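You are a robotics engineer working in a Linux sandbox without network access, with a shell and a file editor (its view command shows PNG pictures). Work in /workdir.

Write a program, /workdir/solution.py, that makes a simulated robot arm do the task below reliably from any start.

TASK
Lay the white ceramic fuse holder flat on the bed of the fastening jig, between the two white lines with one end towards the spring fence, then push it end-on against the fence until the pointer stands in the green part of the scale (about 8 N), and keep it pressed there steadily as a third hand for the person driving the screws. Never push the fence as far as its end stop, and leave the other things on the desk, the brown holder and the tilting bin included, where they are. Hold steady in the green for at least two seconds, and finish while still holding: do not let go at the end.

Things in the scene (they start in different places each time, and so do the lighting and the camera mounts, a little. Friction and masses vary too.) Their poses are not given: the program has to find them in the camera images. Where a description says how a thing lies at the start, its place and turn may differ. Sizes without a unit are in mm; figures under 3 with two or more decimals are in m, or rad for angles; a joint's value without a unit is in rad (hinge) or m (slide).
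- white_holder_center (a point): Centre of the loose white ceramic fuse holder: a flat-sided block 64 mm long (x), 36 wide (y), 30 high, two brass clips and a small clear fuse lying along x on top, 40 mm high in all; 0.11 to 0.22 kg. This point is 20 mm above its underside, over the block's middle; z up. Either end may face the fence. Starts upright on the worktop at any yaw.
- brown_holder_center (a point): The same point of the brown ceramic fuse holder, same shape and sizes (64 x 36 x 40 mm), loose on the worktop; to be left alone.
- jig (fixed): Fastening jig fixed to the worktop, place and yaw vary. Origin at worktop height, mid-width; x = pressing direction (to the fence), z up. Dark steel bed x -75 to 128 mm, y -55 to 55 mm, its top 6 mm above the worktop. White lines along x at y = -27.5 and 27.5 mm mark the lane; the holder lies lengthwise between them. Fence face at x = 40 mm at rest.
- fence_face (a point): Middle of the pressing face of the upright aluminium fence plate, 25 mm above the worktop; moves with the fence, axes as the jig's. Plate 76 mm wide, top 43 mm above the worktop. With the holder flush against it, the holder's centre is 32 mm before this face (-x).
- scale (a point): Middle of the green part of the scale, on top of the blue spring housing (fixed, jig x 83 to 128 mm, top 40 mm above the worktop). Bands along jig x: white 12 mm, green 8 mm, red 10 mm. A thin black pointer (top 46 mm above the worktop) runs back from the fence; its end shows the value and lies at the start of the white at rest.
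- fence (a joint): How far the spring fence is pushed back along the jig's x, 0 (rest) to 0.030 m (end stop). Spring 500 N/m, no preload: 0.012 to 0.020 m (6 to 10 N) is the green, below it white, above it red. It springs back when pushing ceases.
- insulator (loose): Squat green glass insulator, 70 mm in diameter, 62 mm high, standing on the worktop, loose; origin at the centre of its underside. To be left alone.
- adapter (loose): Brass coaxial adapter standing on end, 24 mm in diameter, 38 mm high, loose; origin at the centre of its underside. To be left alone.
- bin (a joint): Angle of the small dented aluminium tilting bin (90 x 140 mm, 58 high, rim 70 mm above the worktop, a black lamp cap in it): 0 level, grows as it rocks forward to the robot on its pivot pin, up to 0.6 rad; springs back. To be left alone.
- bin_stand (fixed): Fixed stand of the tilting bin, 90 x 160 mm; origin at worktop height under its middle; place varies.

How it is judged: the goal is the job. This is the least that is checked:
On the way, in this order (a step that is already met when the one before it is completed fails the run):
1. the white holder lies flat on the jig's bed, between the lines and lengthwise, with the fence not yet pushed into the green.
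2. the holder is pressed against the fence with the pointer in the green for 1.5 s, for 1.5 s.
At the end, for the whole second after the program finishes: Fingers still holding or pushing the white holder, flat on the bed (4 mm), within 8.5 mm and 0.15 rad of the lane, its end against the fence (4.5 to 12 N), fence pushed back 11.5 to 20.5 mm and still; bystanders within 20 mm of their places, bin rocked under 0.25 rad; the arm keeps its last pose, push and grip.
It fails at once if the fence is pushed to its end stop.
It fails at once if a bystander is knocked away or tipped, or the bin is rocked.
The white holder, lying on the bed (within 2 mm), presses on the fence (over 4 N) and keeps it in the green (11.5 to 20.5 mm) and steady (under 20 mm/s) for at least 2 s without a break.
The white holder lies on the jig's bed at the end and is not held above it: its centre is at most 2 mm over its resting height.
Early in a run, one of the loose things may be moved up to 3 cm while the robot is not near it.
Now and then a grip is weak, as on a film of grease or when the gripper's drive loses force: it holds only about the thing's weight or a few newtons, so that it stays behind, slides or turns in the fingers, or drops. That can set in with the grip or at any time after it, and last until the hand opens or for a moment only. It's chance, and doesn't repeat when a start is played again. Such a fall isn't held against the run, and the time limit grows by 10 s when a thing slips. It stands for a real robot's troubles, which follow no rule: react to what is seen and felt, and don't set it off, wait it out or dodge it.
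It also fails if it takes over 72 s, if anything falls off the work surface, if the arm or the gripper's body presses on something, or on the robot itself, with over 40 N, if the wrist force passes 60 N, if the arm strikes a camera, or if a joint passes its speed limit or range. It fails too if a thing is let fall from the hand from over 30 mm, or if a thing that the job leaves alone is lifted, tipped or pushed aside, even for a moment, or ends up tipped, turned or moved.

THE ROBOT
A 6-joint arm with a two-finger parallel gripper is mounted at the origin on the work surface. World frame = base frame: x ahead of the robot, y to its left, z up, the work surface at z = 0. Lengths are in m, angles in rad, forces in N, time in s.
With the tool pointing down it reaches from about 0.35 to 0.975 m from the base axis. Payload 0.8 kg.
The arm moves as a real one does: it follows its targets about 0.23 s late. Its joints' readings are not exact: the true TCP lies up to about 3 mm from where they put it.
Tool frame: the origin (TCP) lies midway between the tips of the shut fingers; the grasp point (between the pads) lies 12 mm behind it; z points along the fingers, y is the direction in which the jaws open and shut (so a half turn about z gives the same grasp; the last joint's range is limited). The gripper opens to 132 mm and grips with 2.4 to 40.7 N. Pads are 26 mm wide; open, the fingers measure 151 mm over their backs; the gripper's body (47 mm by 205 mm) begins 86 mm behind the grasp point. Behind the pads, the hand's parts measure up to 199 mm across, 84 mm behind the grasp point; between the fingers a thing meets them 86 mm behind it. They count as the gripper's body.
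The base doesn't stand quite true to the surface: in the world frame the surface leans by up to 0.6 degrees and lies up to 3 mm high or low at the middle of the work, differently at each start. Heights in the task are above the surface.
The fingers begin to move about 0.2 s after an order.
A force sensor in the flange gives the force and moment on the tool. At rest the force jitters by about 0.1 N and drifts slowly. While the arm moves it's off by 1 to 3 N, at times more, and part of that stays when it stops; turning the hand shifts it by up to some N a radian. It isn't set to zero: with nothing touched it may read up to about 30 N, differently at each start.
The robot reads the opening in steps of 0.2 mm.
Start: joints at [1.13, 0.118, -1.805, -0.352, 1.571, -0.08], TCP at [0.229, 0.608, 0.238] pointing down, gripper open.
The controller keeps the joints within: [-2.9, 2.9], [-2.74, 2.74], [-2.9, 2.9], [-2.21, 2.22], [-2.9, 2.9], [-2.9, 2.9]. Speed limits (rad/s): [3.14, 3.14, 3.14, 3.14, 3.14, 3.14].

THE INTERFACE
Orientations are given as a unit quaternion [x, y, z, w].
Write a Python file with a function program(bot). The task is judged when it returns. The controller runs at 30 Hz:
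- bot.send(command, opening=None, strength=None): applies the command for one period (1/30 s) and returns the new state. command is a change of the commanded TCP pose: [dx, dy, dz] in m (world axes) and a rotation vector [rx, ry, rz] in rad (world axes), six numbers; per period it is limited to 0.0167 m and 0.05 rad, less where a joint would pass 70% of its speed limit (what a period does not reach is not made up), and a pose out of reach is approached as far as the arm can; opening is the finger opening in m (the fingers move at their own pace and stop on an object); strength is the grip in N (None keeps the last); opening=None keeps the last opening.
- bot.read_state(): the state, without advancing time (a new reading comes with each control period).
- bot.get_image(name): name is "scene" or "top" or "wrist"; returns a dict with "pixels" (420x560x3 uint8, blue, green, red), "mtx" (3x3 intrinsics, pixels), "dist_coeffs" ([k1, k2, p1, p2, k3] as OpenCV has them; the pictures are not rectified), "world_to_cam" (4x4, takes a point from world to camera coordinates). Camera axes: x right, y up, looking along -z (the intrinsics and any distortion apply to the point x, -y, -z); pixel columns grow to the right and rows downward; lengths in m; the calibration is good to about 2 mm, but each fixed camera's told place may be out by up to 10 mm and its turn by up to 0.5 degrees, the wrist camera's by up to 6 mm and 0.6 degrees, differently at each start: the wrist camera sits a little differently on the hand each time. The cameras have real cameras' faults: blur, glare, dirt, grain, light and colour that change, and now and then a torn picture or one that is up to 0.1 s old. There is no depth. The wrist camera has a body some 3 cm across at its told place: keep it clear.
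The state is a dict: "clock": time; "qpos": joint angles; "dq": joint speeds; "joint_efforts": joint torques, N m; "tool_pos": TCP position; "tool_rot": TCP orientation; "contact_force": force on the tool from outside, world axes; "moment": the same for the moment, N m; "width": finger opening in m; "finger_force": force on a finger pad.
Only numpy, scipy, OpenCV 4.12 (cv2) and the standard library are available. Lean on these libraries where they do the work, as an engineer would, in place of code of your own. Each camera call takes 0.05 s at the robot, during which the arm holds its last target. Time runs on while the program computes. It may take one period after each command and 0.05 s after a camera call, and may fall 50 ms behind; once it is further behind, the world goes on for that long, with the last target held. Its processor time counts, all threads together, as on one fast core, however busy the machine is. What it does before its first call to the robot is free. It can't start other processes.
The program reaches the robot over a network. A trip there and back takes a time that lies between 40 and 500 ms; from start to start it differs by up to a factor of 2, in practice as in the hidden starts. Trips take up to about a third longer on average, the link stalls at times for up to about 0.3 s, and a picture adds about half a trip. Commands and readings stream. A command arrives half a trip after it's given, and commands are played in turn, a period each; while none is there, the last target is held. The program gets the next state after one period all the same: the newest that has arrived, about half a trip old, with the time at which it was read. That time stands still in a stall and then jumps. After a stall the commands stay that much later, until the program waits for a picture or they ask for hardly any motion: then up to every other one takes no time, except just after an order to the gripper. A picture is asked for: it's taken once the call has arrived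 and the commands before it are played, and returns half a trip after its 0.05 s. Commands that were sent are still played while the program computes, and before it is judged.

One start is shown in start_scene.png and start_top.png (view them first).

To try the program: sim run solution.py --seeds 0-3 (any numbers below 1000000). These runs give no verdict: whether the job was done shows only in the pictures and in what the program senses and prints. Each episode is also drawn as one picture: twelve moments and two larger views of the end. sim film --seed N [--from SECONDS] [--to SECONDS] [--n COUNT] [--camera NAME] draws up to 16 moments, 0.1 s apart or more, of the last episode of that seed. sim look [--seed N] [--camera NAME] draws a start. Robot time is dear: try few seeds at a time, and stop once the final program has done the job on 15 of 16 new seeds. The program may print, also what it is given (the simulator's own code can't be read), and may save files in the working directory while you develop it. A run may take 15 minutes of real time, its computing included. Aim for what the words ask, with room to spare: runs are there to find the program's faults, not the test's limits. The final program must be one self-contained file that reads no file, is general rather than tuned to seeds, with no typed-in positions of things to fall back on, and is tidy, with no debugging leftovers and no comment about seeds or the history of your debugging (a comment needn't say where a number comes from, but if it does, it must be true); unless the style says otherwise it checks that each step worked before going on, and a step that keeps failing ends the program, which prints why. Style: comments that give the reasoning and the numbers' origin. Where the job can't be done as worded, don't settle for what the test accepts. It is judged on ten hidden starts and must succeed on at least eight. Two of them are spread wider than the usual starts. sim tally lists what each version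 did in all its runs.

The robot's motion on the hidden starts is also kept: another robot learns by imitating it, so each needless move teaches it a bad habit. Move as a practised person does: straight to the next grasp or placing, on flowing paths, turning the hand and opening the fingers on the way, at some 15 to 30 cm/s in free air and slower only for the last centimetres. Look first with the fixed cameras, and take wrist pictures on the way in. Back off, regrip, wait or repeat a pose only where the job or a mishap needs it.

View /workdir/start_scene.png

View /workdir/start_top.png

```bash
cd /workdir; ls -la; sim --help; nproc; python3 -V
```

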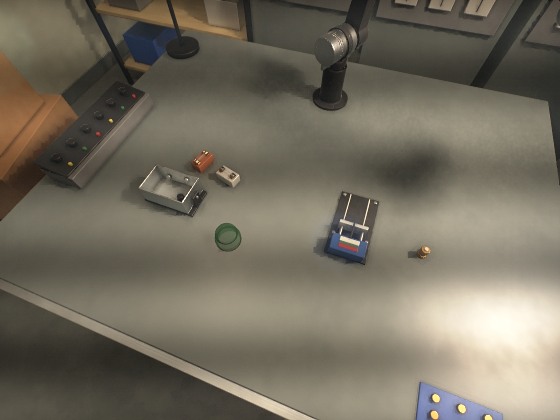

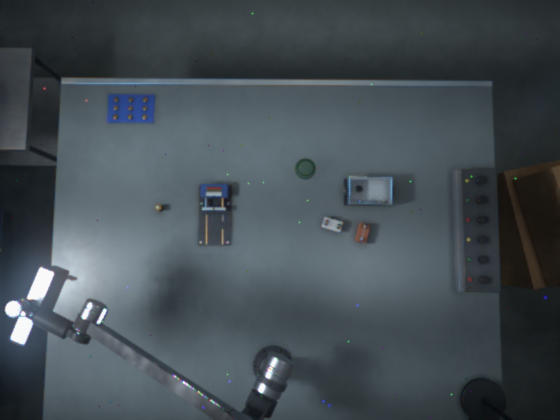

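```text
total 484
drwxr-xr-x  3 agent agent   4096 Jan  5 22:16 .
drwxr-xr-x 23 root  root    4096 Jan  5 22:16 ..
drwxr-xr-x  2 agent agent   4096 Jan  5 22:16 pics
-rw-r--r--  1 agent agent 276122 Jan  1  1970 start_scene.png
-rw-r--r--  1 agent agent 203701 Jan  1  1970 start_top.png
usage: sim [-h] {run,look,film,tally} ...

positional arguments:
  {run,look,film,tally}

options:
  -h, --help            show this help message and exit
4
Python 3.13.15
```

```bash
cd /workdir; ls -la . pics; for c in run look film tally; do sim $c --help; done; sim tally
```

```text
.:
total 484
drwxr-xr-x  3 agent agent   4096 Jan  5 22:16 .
drwxr-xr-x 23 root  root    4096 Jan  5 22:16 ..
drwxr-xr-x  2 agent agent   4096 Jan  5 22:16 pics
-rw-r--r--  1 agent agent 276122 Jan  1  1970 start_scene.png
-rw-r--r--  1 agent agent 203701 Jan  1  1970 start_top.png

pics:
total 8
drwxr-xr-x 2 agent agent 4096 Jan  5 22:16 .
drwxr-xr-x 3 agent agent 4096 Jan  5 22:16 ..
usage: sim run [-h] [--seeds SEEDS] [--film] program

positional arguments:
  program

options:
  -h, --help     show this help message and exit
  --seeds SEEDS
  --film
usage: sim look [-h] [--seed SEED] [--camera CAMERA]

options:
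  -h, --help       show this help message and exit
  --seed SEED
  --camera CAMERA
usage: sim film [-h] [--seed SEED] [--from START] [--to STOP] [--n N]
                [--camera CAMERA]

options:
  -h, --help       show this help message and exit
  --seed SEED
  --from START
  --to STOP
  --n N
  --camera CAMERA
usage: sim tally [-h] [program]

positional arguments:
  program

options:
  -h, --help  show this help message and exit
no runs yet
```

```bash
cd /workdir; time sim look --seed 1; sim look --seed 1 --camera wrist; sim look --seed 2 --camera top; ls -la pics; python3 -c "
import cv2,glob
for f in glob.glob('pics/*'): print(f,cv2.imread(f).shape)
import matplotlib"
```

```text
picture: /workdir/pics/look_1.png
picture: /workdir/pics/look_2.png
picture: /workdir/pics/look_3.png
total 764
drwxr-xr-x 2 agent agent   4096 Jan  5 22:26 .
drwxr-xr-x 3 agent agent   4096 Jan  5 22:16 ..
-rw-r--r-- 1 agent agent 226481 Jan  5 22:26 look_1.png
-rw-r--r-- 1 agent agent 241851 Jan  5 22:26 look_2.png
-rw-r--r-- 1 agent agent 298150 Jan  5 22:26 look_3.png
pics/look_3.png (420, 560, 3)
pics/look_1.png (420, 560, 3)
pics/look_2.png (420, 560, 3)

real	0m1.380s
user	0m0.017s
sys	0m0.008s
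Traceback (most recent call last):
  File "<string>", line 4, in <module>
    import matplotlib
ModuleNotFoundError: No module named 'matplotlib'
```

View /workdir/pics/look_1.png

View /workdir/pics/look_2.png

View /workdir/pics/look_3.png

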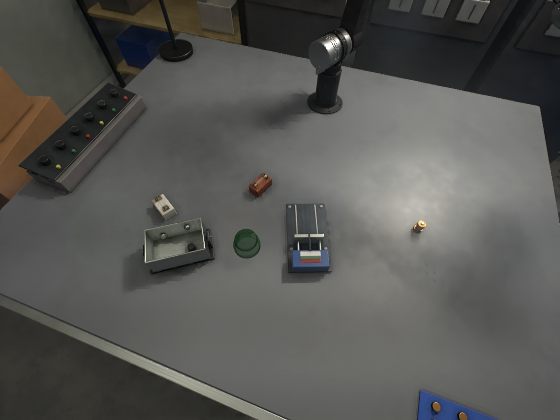

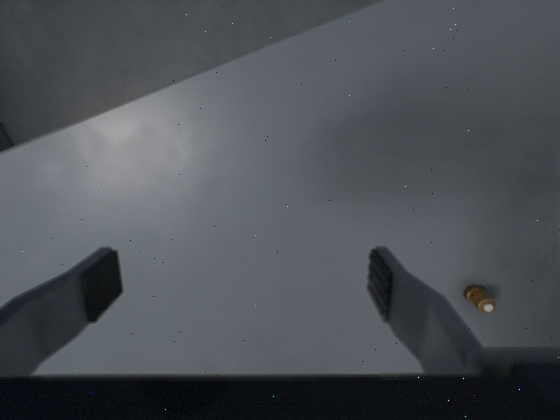

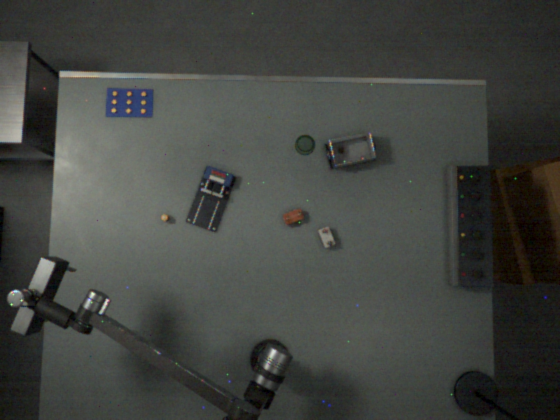

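```bash
cd /workdir; mkdir -p data; cat > probe0.py <<'E'
import pickle, time, numpy as np, os
def program(bot):
    s=bot.read_state(); out={'s':s}
    t=[s['clock']]
    for n in ('top','scene','wrist'):
        out[n]=bot.get_image(n); t.append(bot.read_state()['clock'])
    out['top2']=bot.get_image('top')
    k='%08d'%(int(abs(out['top']['world_to_cam'][0][3])*1e9)%10**8)
    pickle.dump(out,open(f'data/start_{k}.pkl','wb'))
    print(k,np.round(t,2))
E
time sim run probe0.py --seeds 0-15; ls data pics
```

```text
seed 0: ran (2.02 s)
  peaks (forces smoothed over 0.04 s; joint_speed as a share of its limit): {'wrist_N': 2.78, 'joint_speed': 0.04}
  printed:
    07174541 [0.   0.12 0.27 0.48]
seed 1: ran (2.33 s)
  peaks (forces smoothed over 0.04 s; joint_speed as a share of its limit): {'wrist_N': 0.03, 'joint_speed': 0.01}
  printed:
    21451398 [0.   0.18 0.42 0.7 ]
seed 2: ran (2.06 s)
  peaks (forces smoothed over 0.04 s; joint_speed as a share of its limit): {'wrist_N': 0.03, 'joint_speed': 0.0}
  printed:
    18307179 [0.   0.23 0.38 0.56]
seed 3: ran (2.05 s)
  peaks (forces smoothed over 0.04 s; joint_speed as a share of its limit): {'wrist_N': 1.15, 'joint_speed': 0.01}
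  printed:
    05784159 [0.   0.14 0.33 0.52]
seed 4: ran (2.08 s)
  peaks (forces smoothed over 0.04 s; joint_speed as a share of its limit): {'wrist_N': 0.03, 'joint_speed': 0.0}
  printed:
    02458789 [0.   0.15 0.34 0.54]
seed 5: ran (2.33 s)
  peaks (forces smoothed over 0.04 s; joint_speed as a share of its limit): {'wrist_N': 0.03, 'joint_speed': 0.0}
  printed:
    00165460 [0.   0.12 0.52 0.74]
seed 6: ran (2.35 s)
  peaks (forces smoothed over 0.04 s; joint_speed as a share of its limit): {'wrist_N': 2.77, 'joint_speed': 0.04}
  printed:
    28230176 [0.   0.18 0.46 0.72]
seed 7: ran (1.97 s)
  peaks (forces smoothed over 0.04 s; joint_speed as a share of its limit): {'wrist_N': 0.03, 'joint_speed': 0.0}
  printed:
    06976435 [0.   0.12 0.28 0.45]
seed 8: ran (2.14 s)
  peaks (forces smoothed over 0.04 s; joint_speed as a share of its limit): {'wrist_N': 0.05, 'joint_speed': 0.0}
  printed:
    35061446 [0.   0.17 0.38 0.58]
seed 9: ran (2.11 s)
  peaks (forces smoothed over 0.04 s; joint_speed as a share of its limit): {'wrist_N': 0.03, 'joint_speed': 0.0}
  printed:
    10732328 [0.   0.15 0.35 0.53]
seed 10: ran (2.19 s)
  peaks (forces smoothed over 0.04 s; joint_speed as a share of its limit): {'wrist_N': 0.61, 'joint_speed': 0.01}
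  printed:
    24050310 [0.   0.18 0.38 0.58]
seed 11: ran (1.97 s)
  peaks (forces smoothed over 0.04 s; joint_speed as a share of its limit): {'wrist_N': 0.61, 'joint_speed': 0.01}
  printed:
    10848600 [0.   0.12 0.3  0.45]
seed 12: ran (2.25 s)
  peaks (forces smoothed over 0.04 s; joint_speed as a share of its limit): {'wrist_N': 0.04, 'joint_speed': 0.0}
  printed:
    05621219 [0.   0.17 0.42 0.63]
seed 13: ran (2.38 s)
  peaks (forces smoothed over 0.04 s; joint_speed as a share of its limit): {'wrist_N': 0.07, 'joint_speed': 0.0}
  printed:
    09819167 [0.   0.16 0.45 0.73]
seed 14: ran (2.0 s)
  peaks (forces smoothed over 0.04 s; joint_speed as a share of its limit): {'wrist_N': 0.02, 'joint_speed': 0.0}
  printed:
    19307295 [0.   0.13 0.31 0.48]
seed 15: ran (2.06 s)
  peaks (forces smoothed over 0.04 s; joint_speed as a share of its limit): {'wrist_N': 0.03, 'joint_speed': 0.0}
  printed:
    07313283 [0.   0.15 0.33 0.52]
16 run
data:
start_00165460.pkl
start_02458789.pkl
start_05621219.pkl
start_05784159.pkl
start_06976435.pkl
start_07174541.pkl
start_07313283.pkl
start_09819167.pkl
start_10732328.pkl
start_10848600.pkl
start_18307179.pkl
start_19307295.pkl
start_21451398.pkl
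start_24050310.pkl
start_28230176.pkl
start_35061446.pkl

pics:
look_1.png
look_2.png
look_3.png

real	0m11.565s
user	0m0.020s
sys	0m0.004s
```

```bash
cd /workdir; i=0; for k in 07174541 21451398 18307179 05784159 02458789 00165460 28230176 06976435 35061446 10732328 24050310 10848600 05621219 09819167 19307295 07313283; do mv data/start_$k.pkl data/s$i.pkl; i=$((i+1)); done
cat > v.py <<'E'
import pickle,numpy as np,cv2
from scipy.spatial.transform import Rotation as R
np.set_printoptions(precision=4,suppress=True,linewidth=150)
D=[pickle.load(open(f'data/s{i}.pkl','rb')) for i in range(16)]
print(D[0]['s'])
for d in D[:4]:
  for n in ('top','scene','wrist'):
    c=d[n];T=np.linalg.inv(c['world_to_cam']);print(n,list(c.keys()),np.array(c['mtx']).ravel()[[0,2,4,5]],np.array(c['dist_coeffs']),T[:3,3],-T[:3,2])
  s=d['s'];Rt=R.from_quat(s['tool_rot']).as_matrix()
  print(Rt.T@(T[:3,3]-s['tool_pos']),'\n',Rt.T@T[:3,:3])
print(Rt)
for n in('top','scene'):
  cv2.imwrite(f'pics/m_{n}.png',np.vstack([np.hstack([D[4*r+c][n]['pixels'][80:330,70:490] for c in range(4)]) for r in range(4)]))
E
python3 v.py
```

View /workdir/pics/m_top.png

View /workdir/pics/m_scene.png

```text
{'clock': 0.0, 'qpos': array([ 1.131 ,  0.1251, -1.8163, -0.3388,  1.5734, -0.0801]), 'dq': array([-0.0003, -0.0279,  0.0934, -0.0996,  0.0113,  0.0004]), 'joint_efforts': array([ -0.0078, -12.1213,  10.4171,  -1.7547,  -0.0034,   0.0072]), 'tool_pos': array([0.2253, 0.6018, 0.2249]), 'tool_rot': array([ 0.8221,  0.5691, -0.0144,  0.0069]), 'contact_force': array([  4.4283,   8.3173, -13.919 ]), 'moment': array([ 0.2195, -0.2684, -0.0898]), 'finger_force': 0.0, 'width': 0.13239599999999999}
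top ['pixels', 'mtx', 'dist_coeffs', 'world_to_cam'] [530.705  275.79   530.0867 196.6783] [0. 0. 0. 0. 0.] [ 0.3596 -0.0201  1.7865] [ 0.1034  0.0041 -0.9946]
scene ['pixels', 'mtx', 'dist_coeffs', 'world_to_cam'] [290.6167 279.5    290.6167 209.5   ] [0.0016 0.     0.     0.     0.    ] [0.9055 0.1591 0.7464] [-0.475  -0.1962 -0.8579]
wrist ['pixels', 'mtx', 'dist_coeffs', 'world_to_cam'] [340.2    280.3313 339.885  211.2325] [-0.0533  0.0614 -0.0001  0.0003 -0.0201] [0.2673 0.6702 0.3892] [-0.1095 -0.2739 -0.9555]
[ 0.0736  0.0144 -0.1667] 
 [[-0.0006  0.9643  0.2647]
 [ 1.      0.0003  0.0011]
 [ 0.001   0.2647 -0.9643]]
top ['pixels', 'mtx', 'dist_coeffs', 'world_to_cam'] [530.705  275.79   530.0867 196.6783] [0. 0. 0. 0. 0.] [0.3517 0.003  1.8032] [ 0.1015  0.0043 -0.9948]
scene ['pixels', 'mtx', 'dist_coeffs', 'world_to_cam'] [290.6167 279.5    290.6167 209.5   ] [0.0016 0.     0.     0.     0.    ] [0.9157 0.1434 0.6973] [-0.5015 -0.1713 -0.848 ]
wrist ['pixels', 'mtx', 'dist_coeffs', 'world_to_cam'] [340.2    280.3313 339.885  211.2325] [-0.0533  0.0614 -0.0001  0.0003 -0.0201] [0.2649 0.6729 0.4036] [-0.1004 -0.2559 -0.9615]
[ 0.0741  0.0145 -0.1694] 
 [[-0.0005  0.9657  0.2597]
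 [ 1.      0.0003  0.0011]
 [ 0.001   0.2597 -0.9657]]
top ['pixels', 'mtx', 'dist_coeffs', 'world_to_cam'] [530.705  275.79   530.0867 196.6783] [0. 0. 0. 0. 0.] [0.3486 0.0044 1.8107] [ 0.1117 -0.0083 -0.9937]
scene ['pixels', 'mtx', 'dist_coeffs', 'world_to_cam'] [290.6167 279.5    290.6167 209.5   ] [0.0016 0.     0.     0.     0.    ] [0.9222 0.1676 0.726 ] [-0.4775 -0.22   -0.8507]
wrist ['pixels', 'mtx', 'dist_coeffs', 'world_to_cam'] [340.2    280.3313 339.885  211.2325] [-0.0533  0.0614 -0.0001  0.0003 -0.0201] [0.2688 0.6713 0.4035] [-0.1004 -0.2563 -0.9614]
[ 0.0741  0.0145 -0.1694] 
 [[-0.0005  0.9657  0.2598]
 [ 1.      0.0004  0.0006]
 [ 0.0005  0.2598 -0.9657]]
top ['pixels', 'mtx', 'dist_coeffs', 'world_to_cam'] [530.705  275.79   530.0867 196.6783] [0. 0. 0. 0. 0.] [ 0.3463 -0.0048  1.8075] [ 0.0969  0.0062 -0.9953]
scene ['pixels', 'mtx', 'dist_coeffs', 'world_to_cam'] [290.6167 279.5    290.6167 209.5   ] [0.0016 0.     0.     0.     0.    ] [0.9167 0.156  0.7282] [-0.471  -0.2069 -0.8575]
wrist ['pixels', 'mtx', 'dist_coeffs', 'world_to_cam'] [340.2    280.3313 339.885  211.2325] [-0.0533  0.0614 -0.0001  0.0003 -0.0201] [0.2712 0.6673 0.3953] [-0.1016 -0.2681 -0.958 ]
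[ 0.0739  0.0146 -0.1689] 
 [[-0.0006  0.9654  0.2606]
 [ 1.      0.0007 -0.0002]
 [-0.0003  0.2606 -0.9654]]
[[ 0.3574  0.9339 -0.0089]
 [ 0.9335 -0.3575 -0.0256]
 [-0.0271  0.0008 -0.9996]]
```

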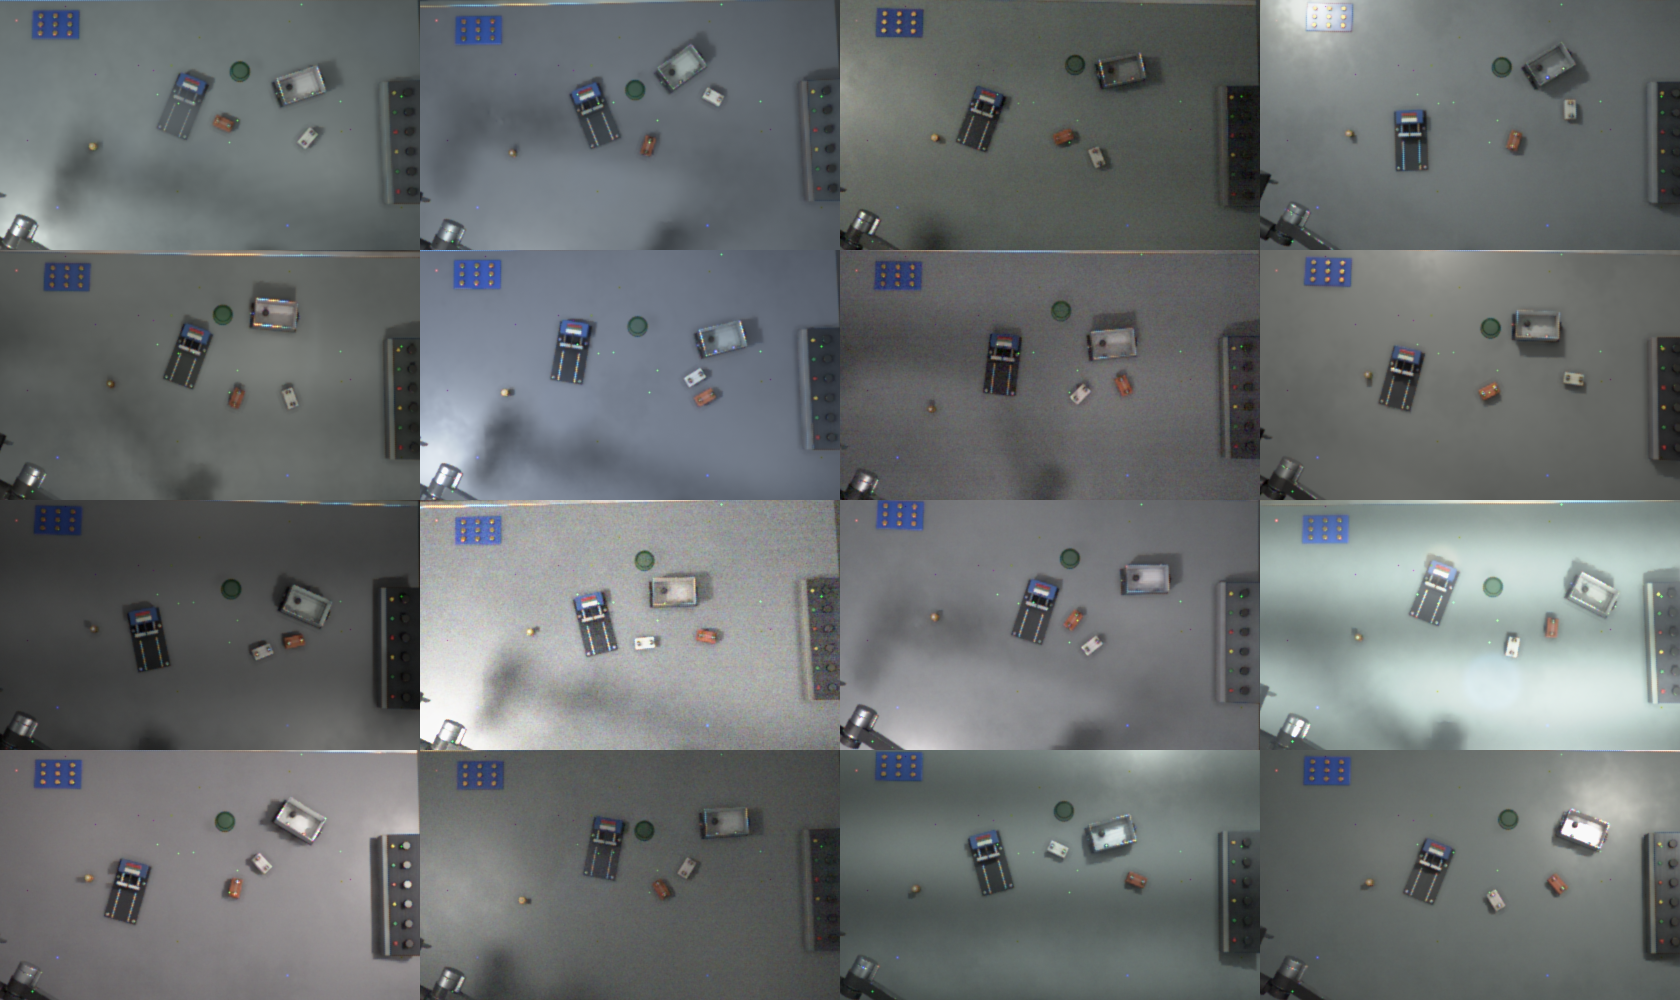

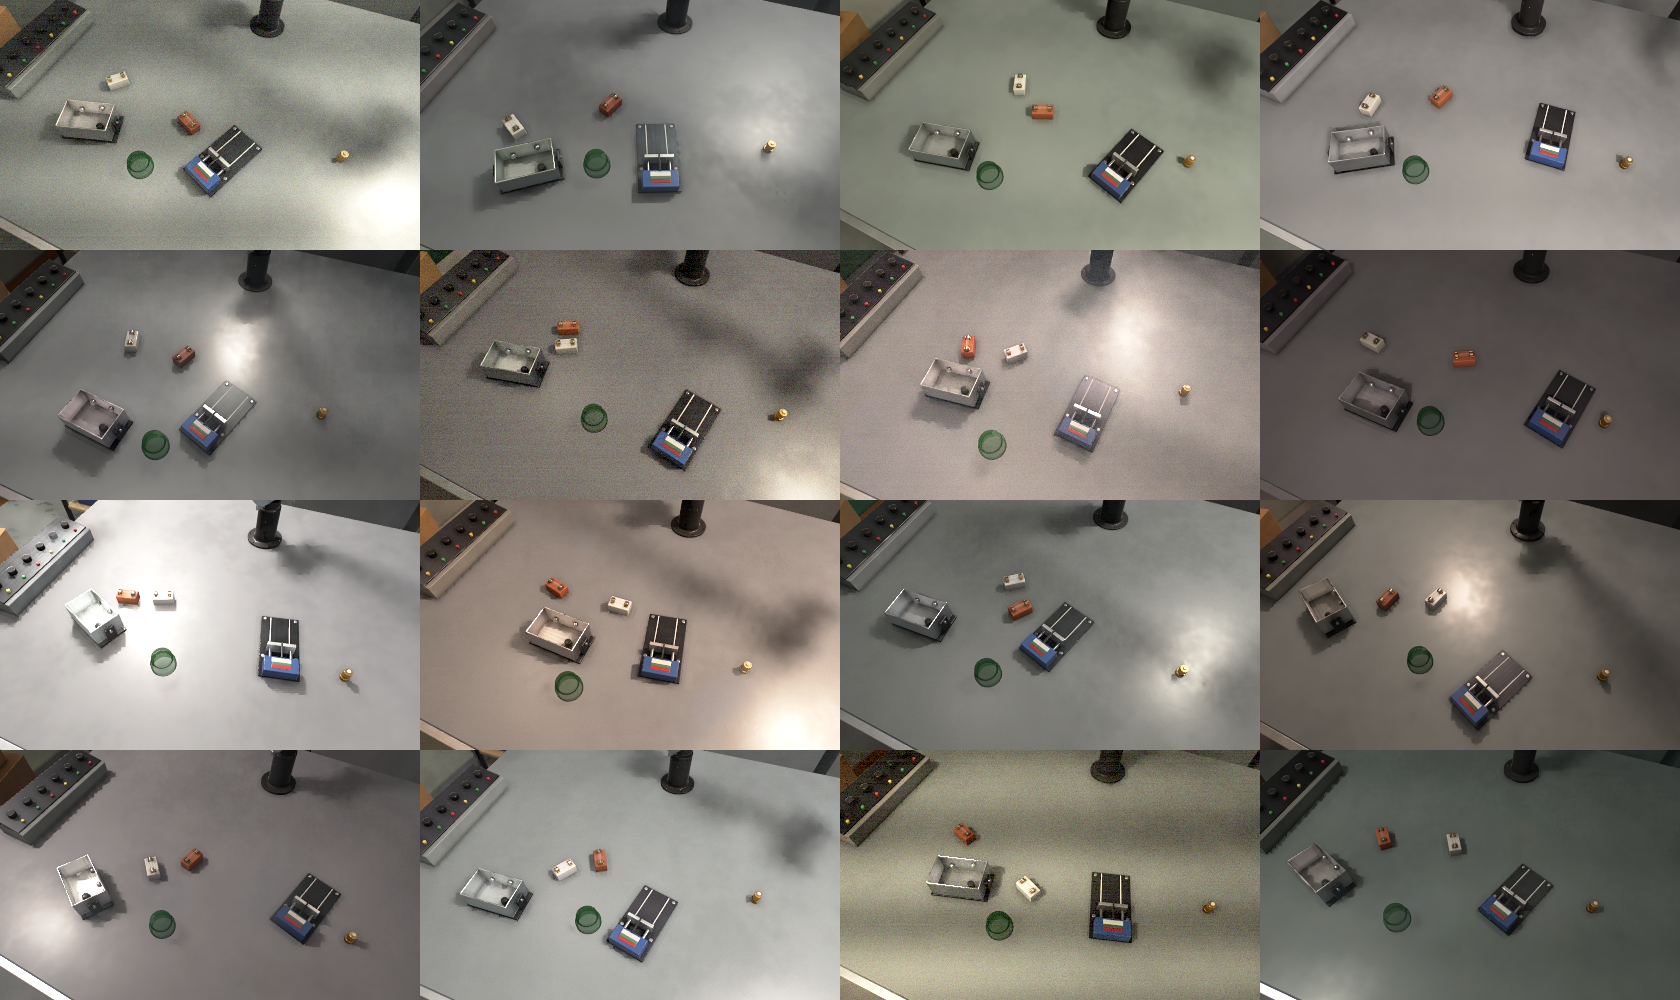

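```bash
cd /workdir; cat > util.py <<'E'
import pickle,numpy as np,cv2
from scipy.spatial.transform import Rotation as R
np.set_printoptions(precision=4,suppress=True,linewidth=170)
def load(i): return pickle.load(open(f'data/s{i}.pkl','rb'))
def proj(c,P):
    T=np.diag([1,-1,-1,1])@np.array(c['world_to_cam'])
    return cv2.projectPoints(np.asarray(P,float).reshape(-1,3),cv2.Rodrigues(T[:3,:3])[0],T[:3,3],np.array(c['mtx']),np.array(c['dist_coeffs']))[0].reshape(-1,2)
def rect(c,z,x0=.85,y0=.45,res=.001,h=550,w=900):
    r,k=np.mgrid[:h,:w]
    P=np.stack([x0-r*res,y0-k*res,np.full(r.shape,z)],-1)
    uv=proj(c,P).reshape(h,w,2).astype(np.float32)
    return cv2.remap(c['pixels'],uv,None,cv2.INTER_CUBIC)
def grid(L,n):
    L=list(L)
    while len(L)%n: L.append(L[0]*0)
    return np.vstack([np.hstack(L[i:i+n]) for i in range(0,len(L),n)])
E
python3 -c "
from util import *
cv2.imwrite('pics/a.png',grid([rect(load(i)[n],.03) for i in (3,5) for n in('top','scene')],2))
cv2.imwrite('pics/b.png',grid([load(i)['wrist']['pixels'][200:] for i in range(15)],3))
"
```

View /workdir/pics/a.png

View /workdir/pics/b.png

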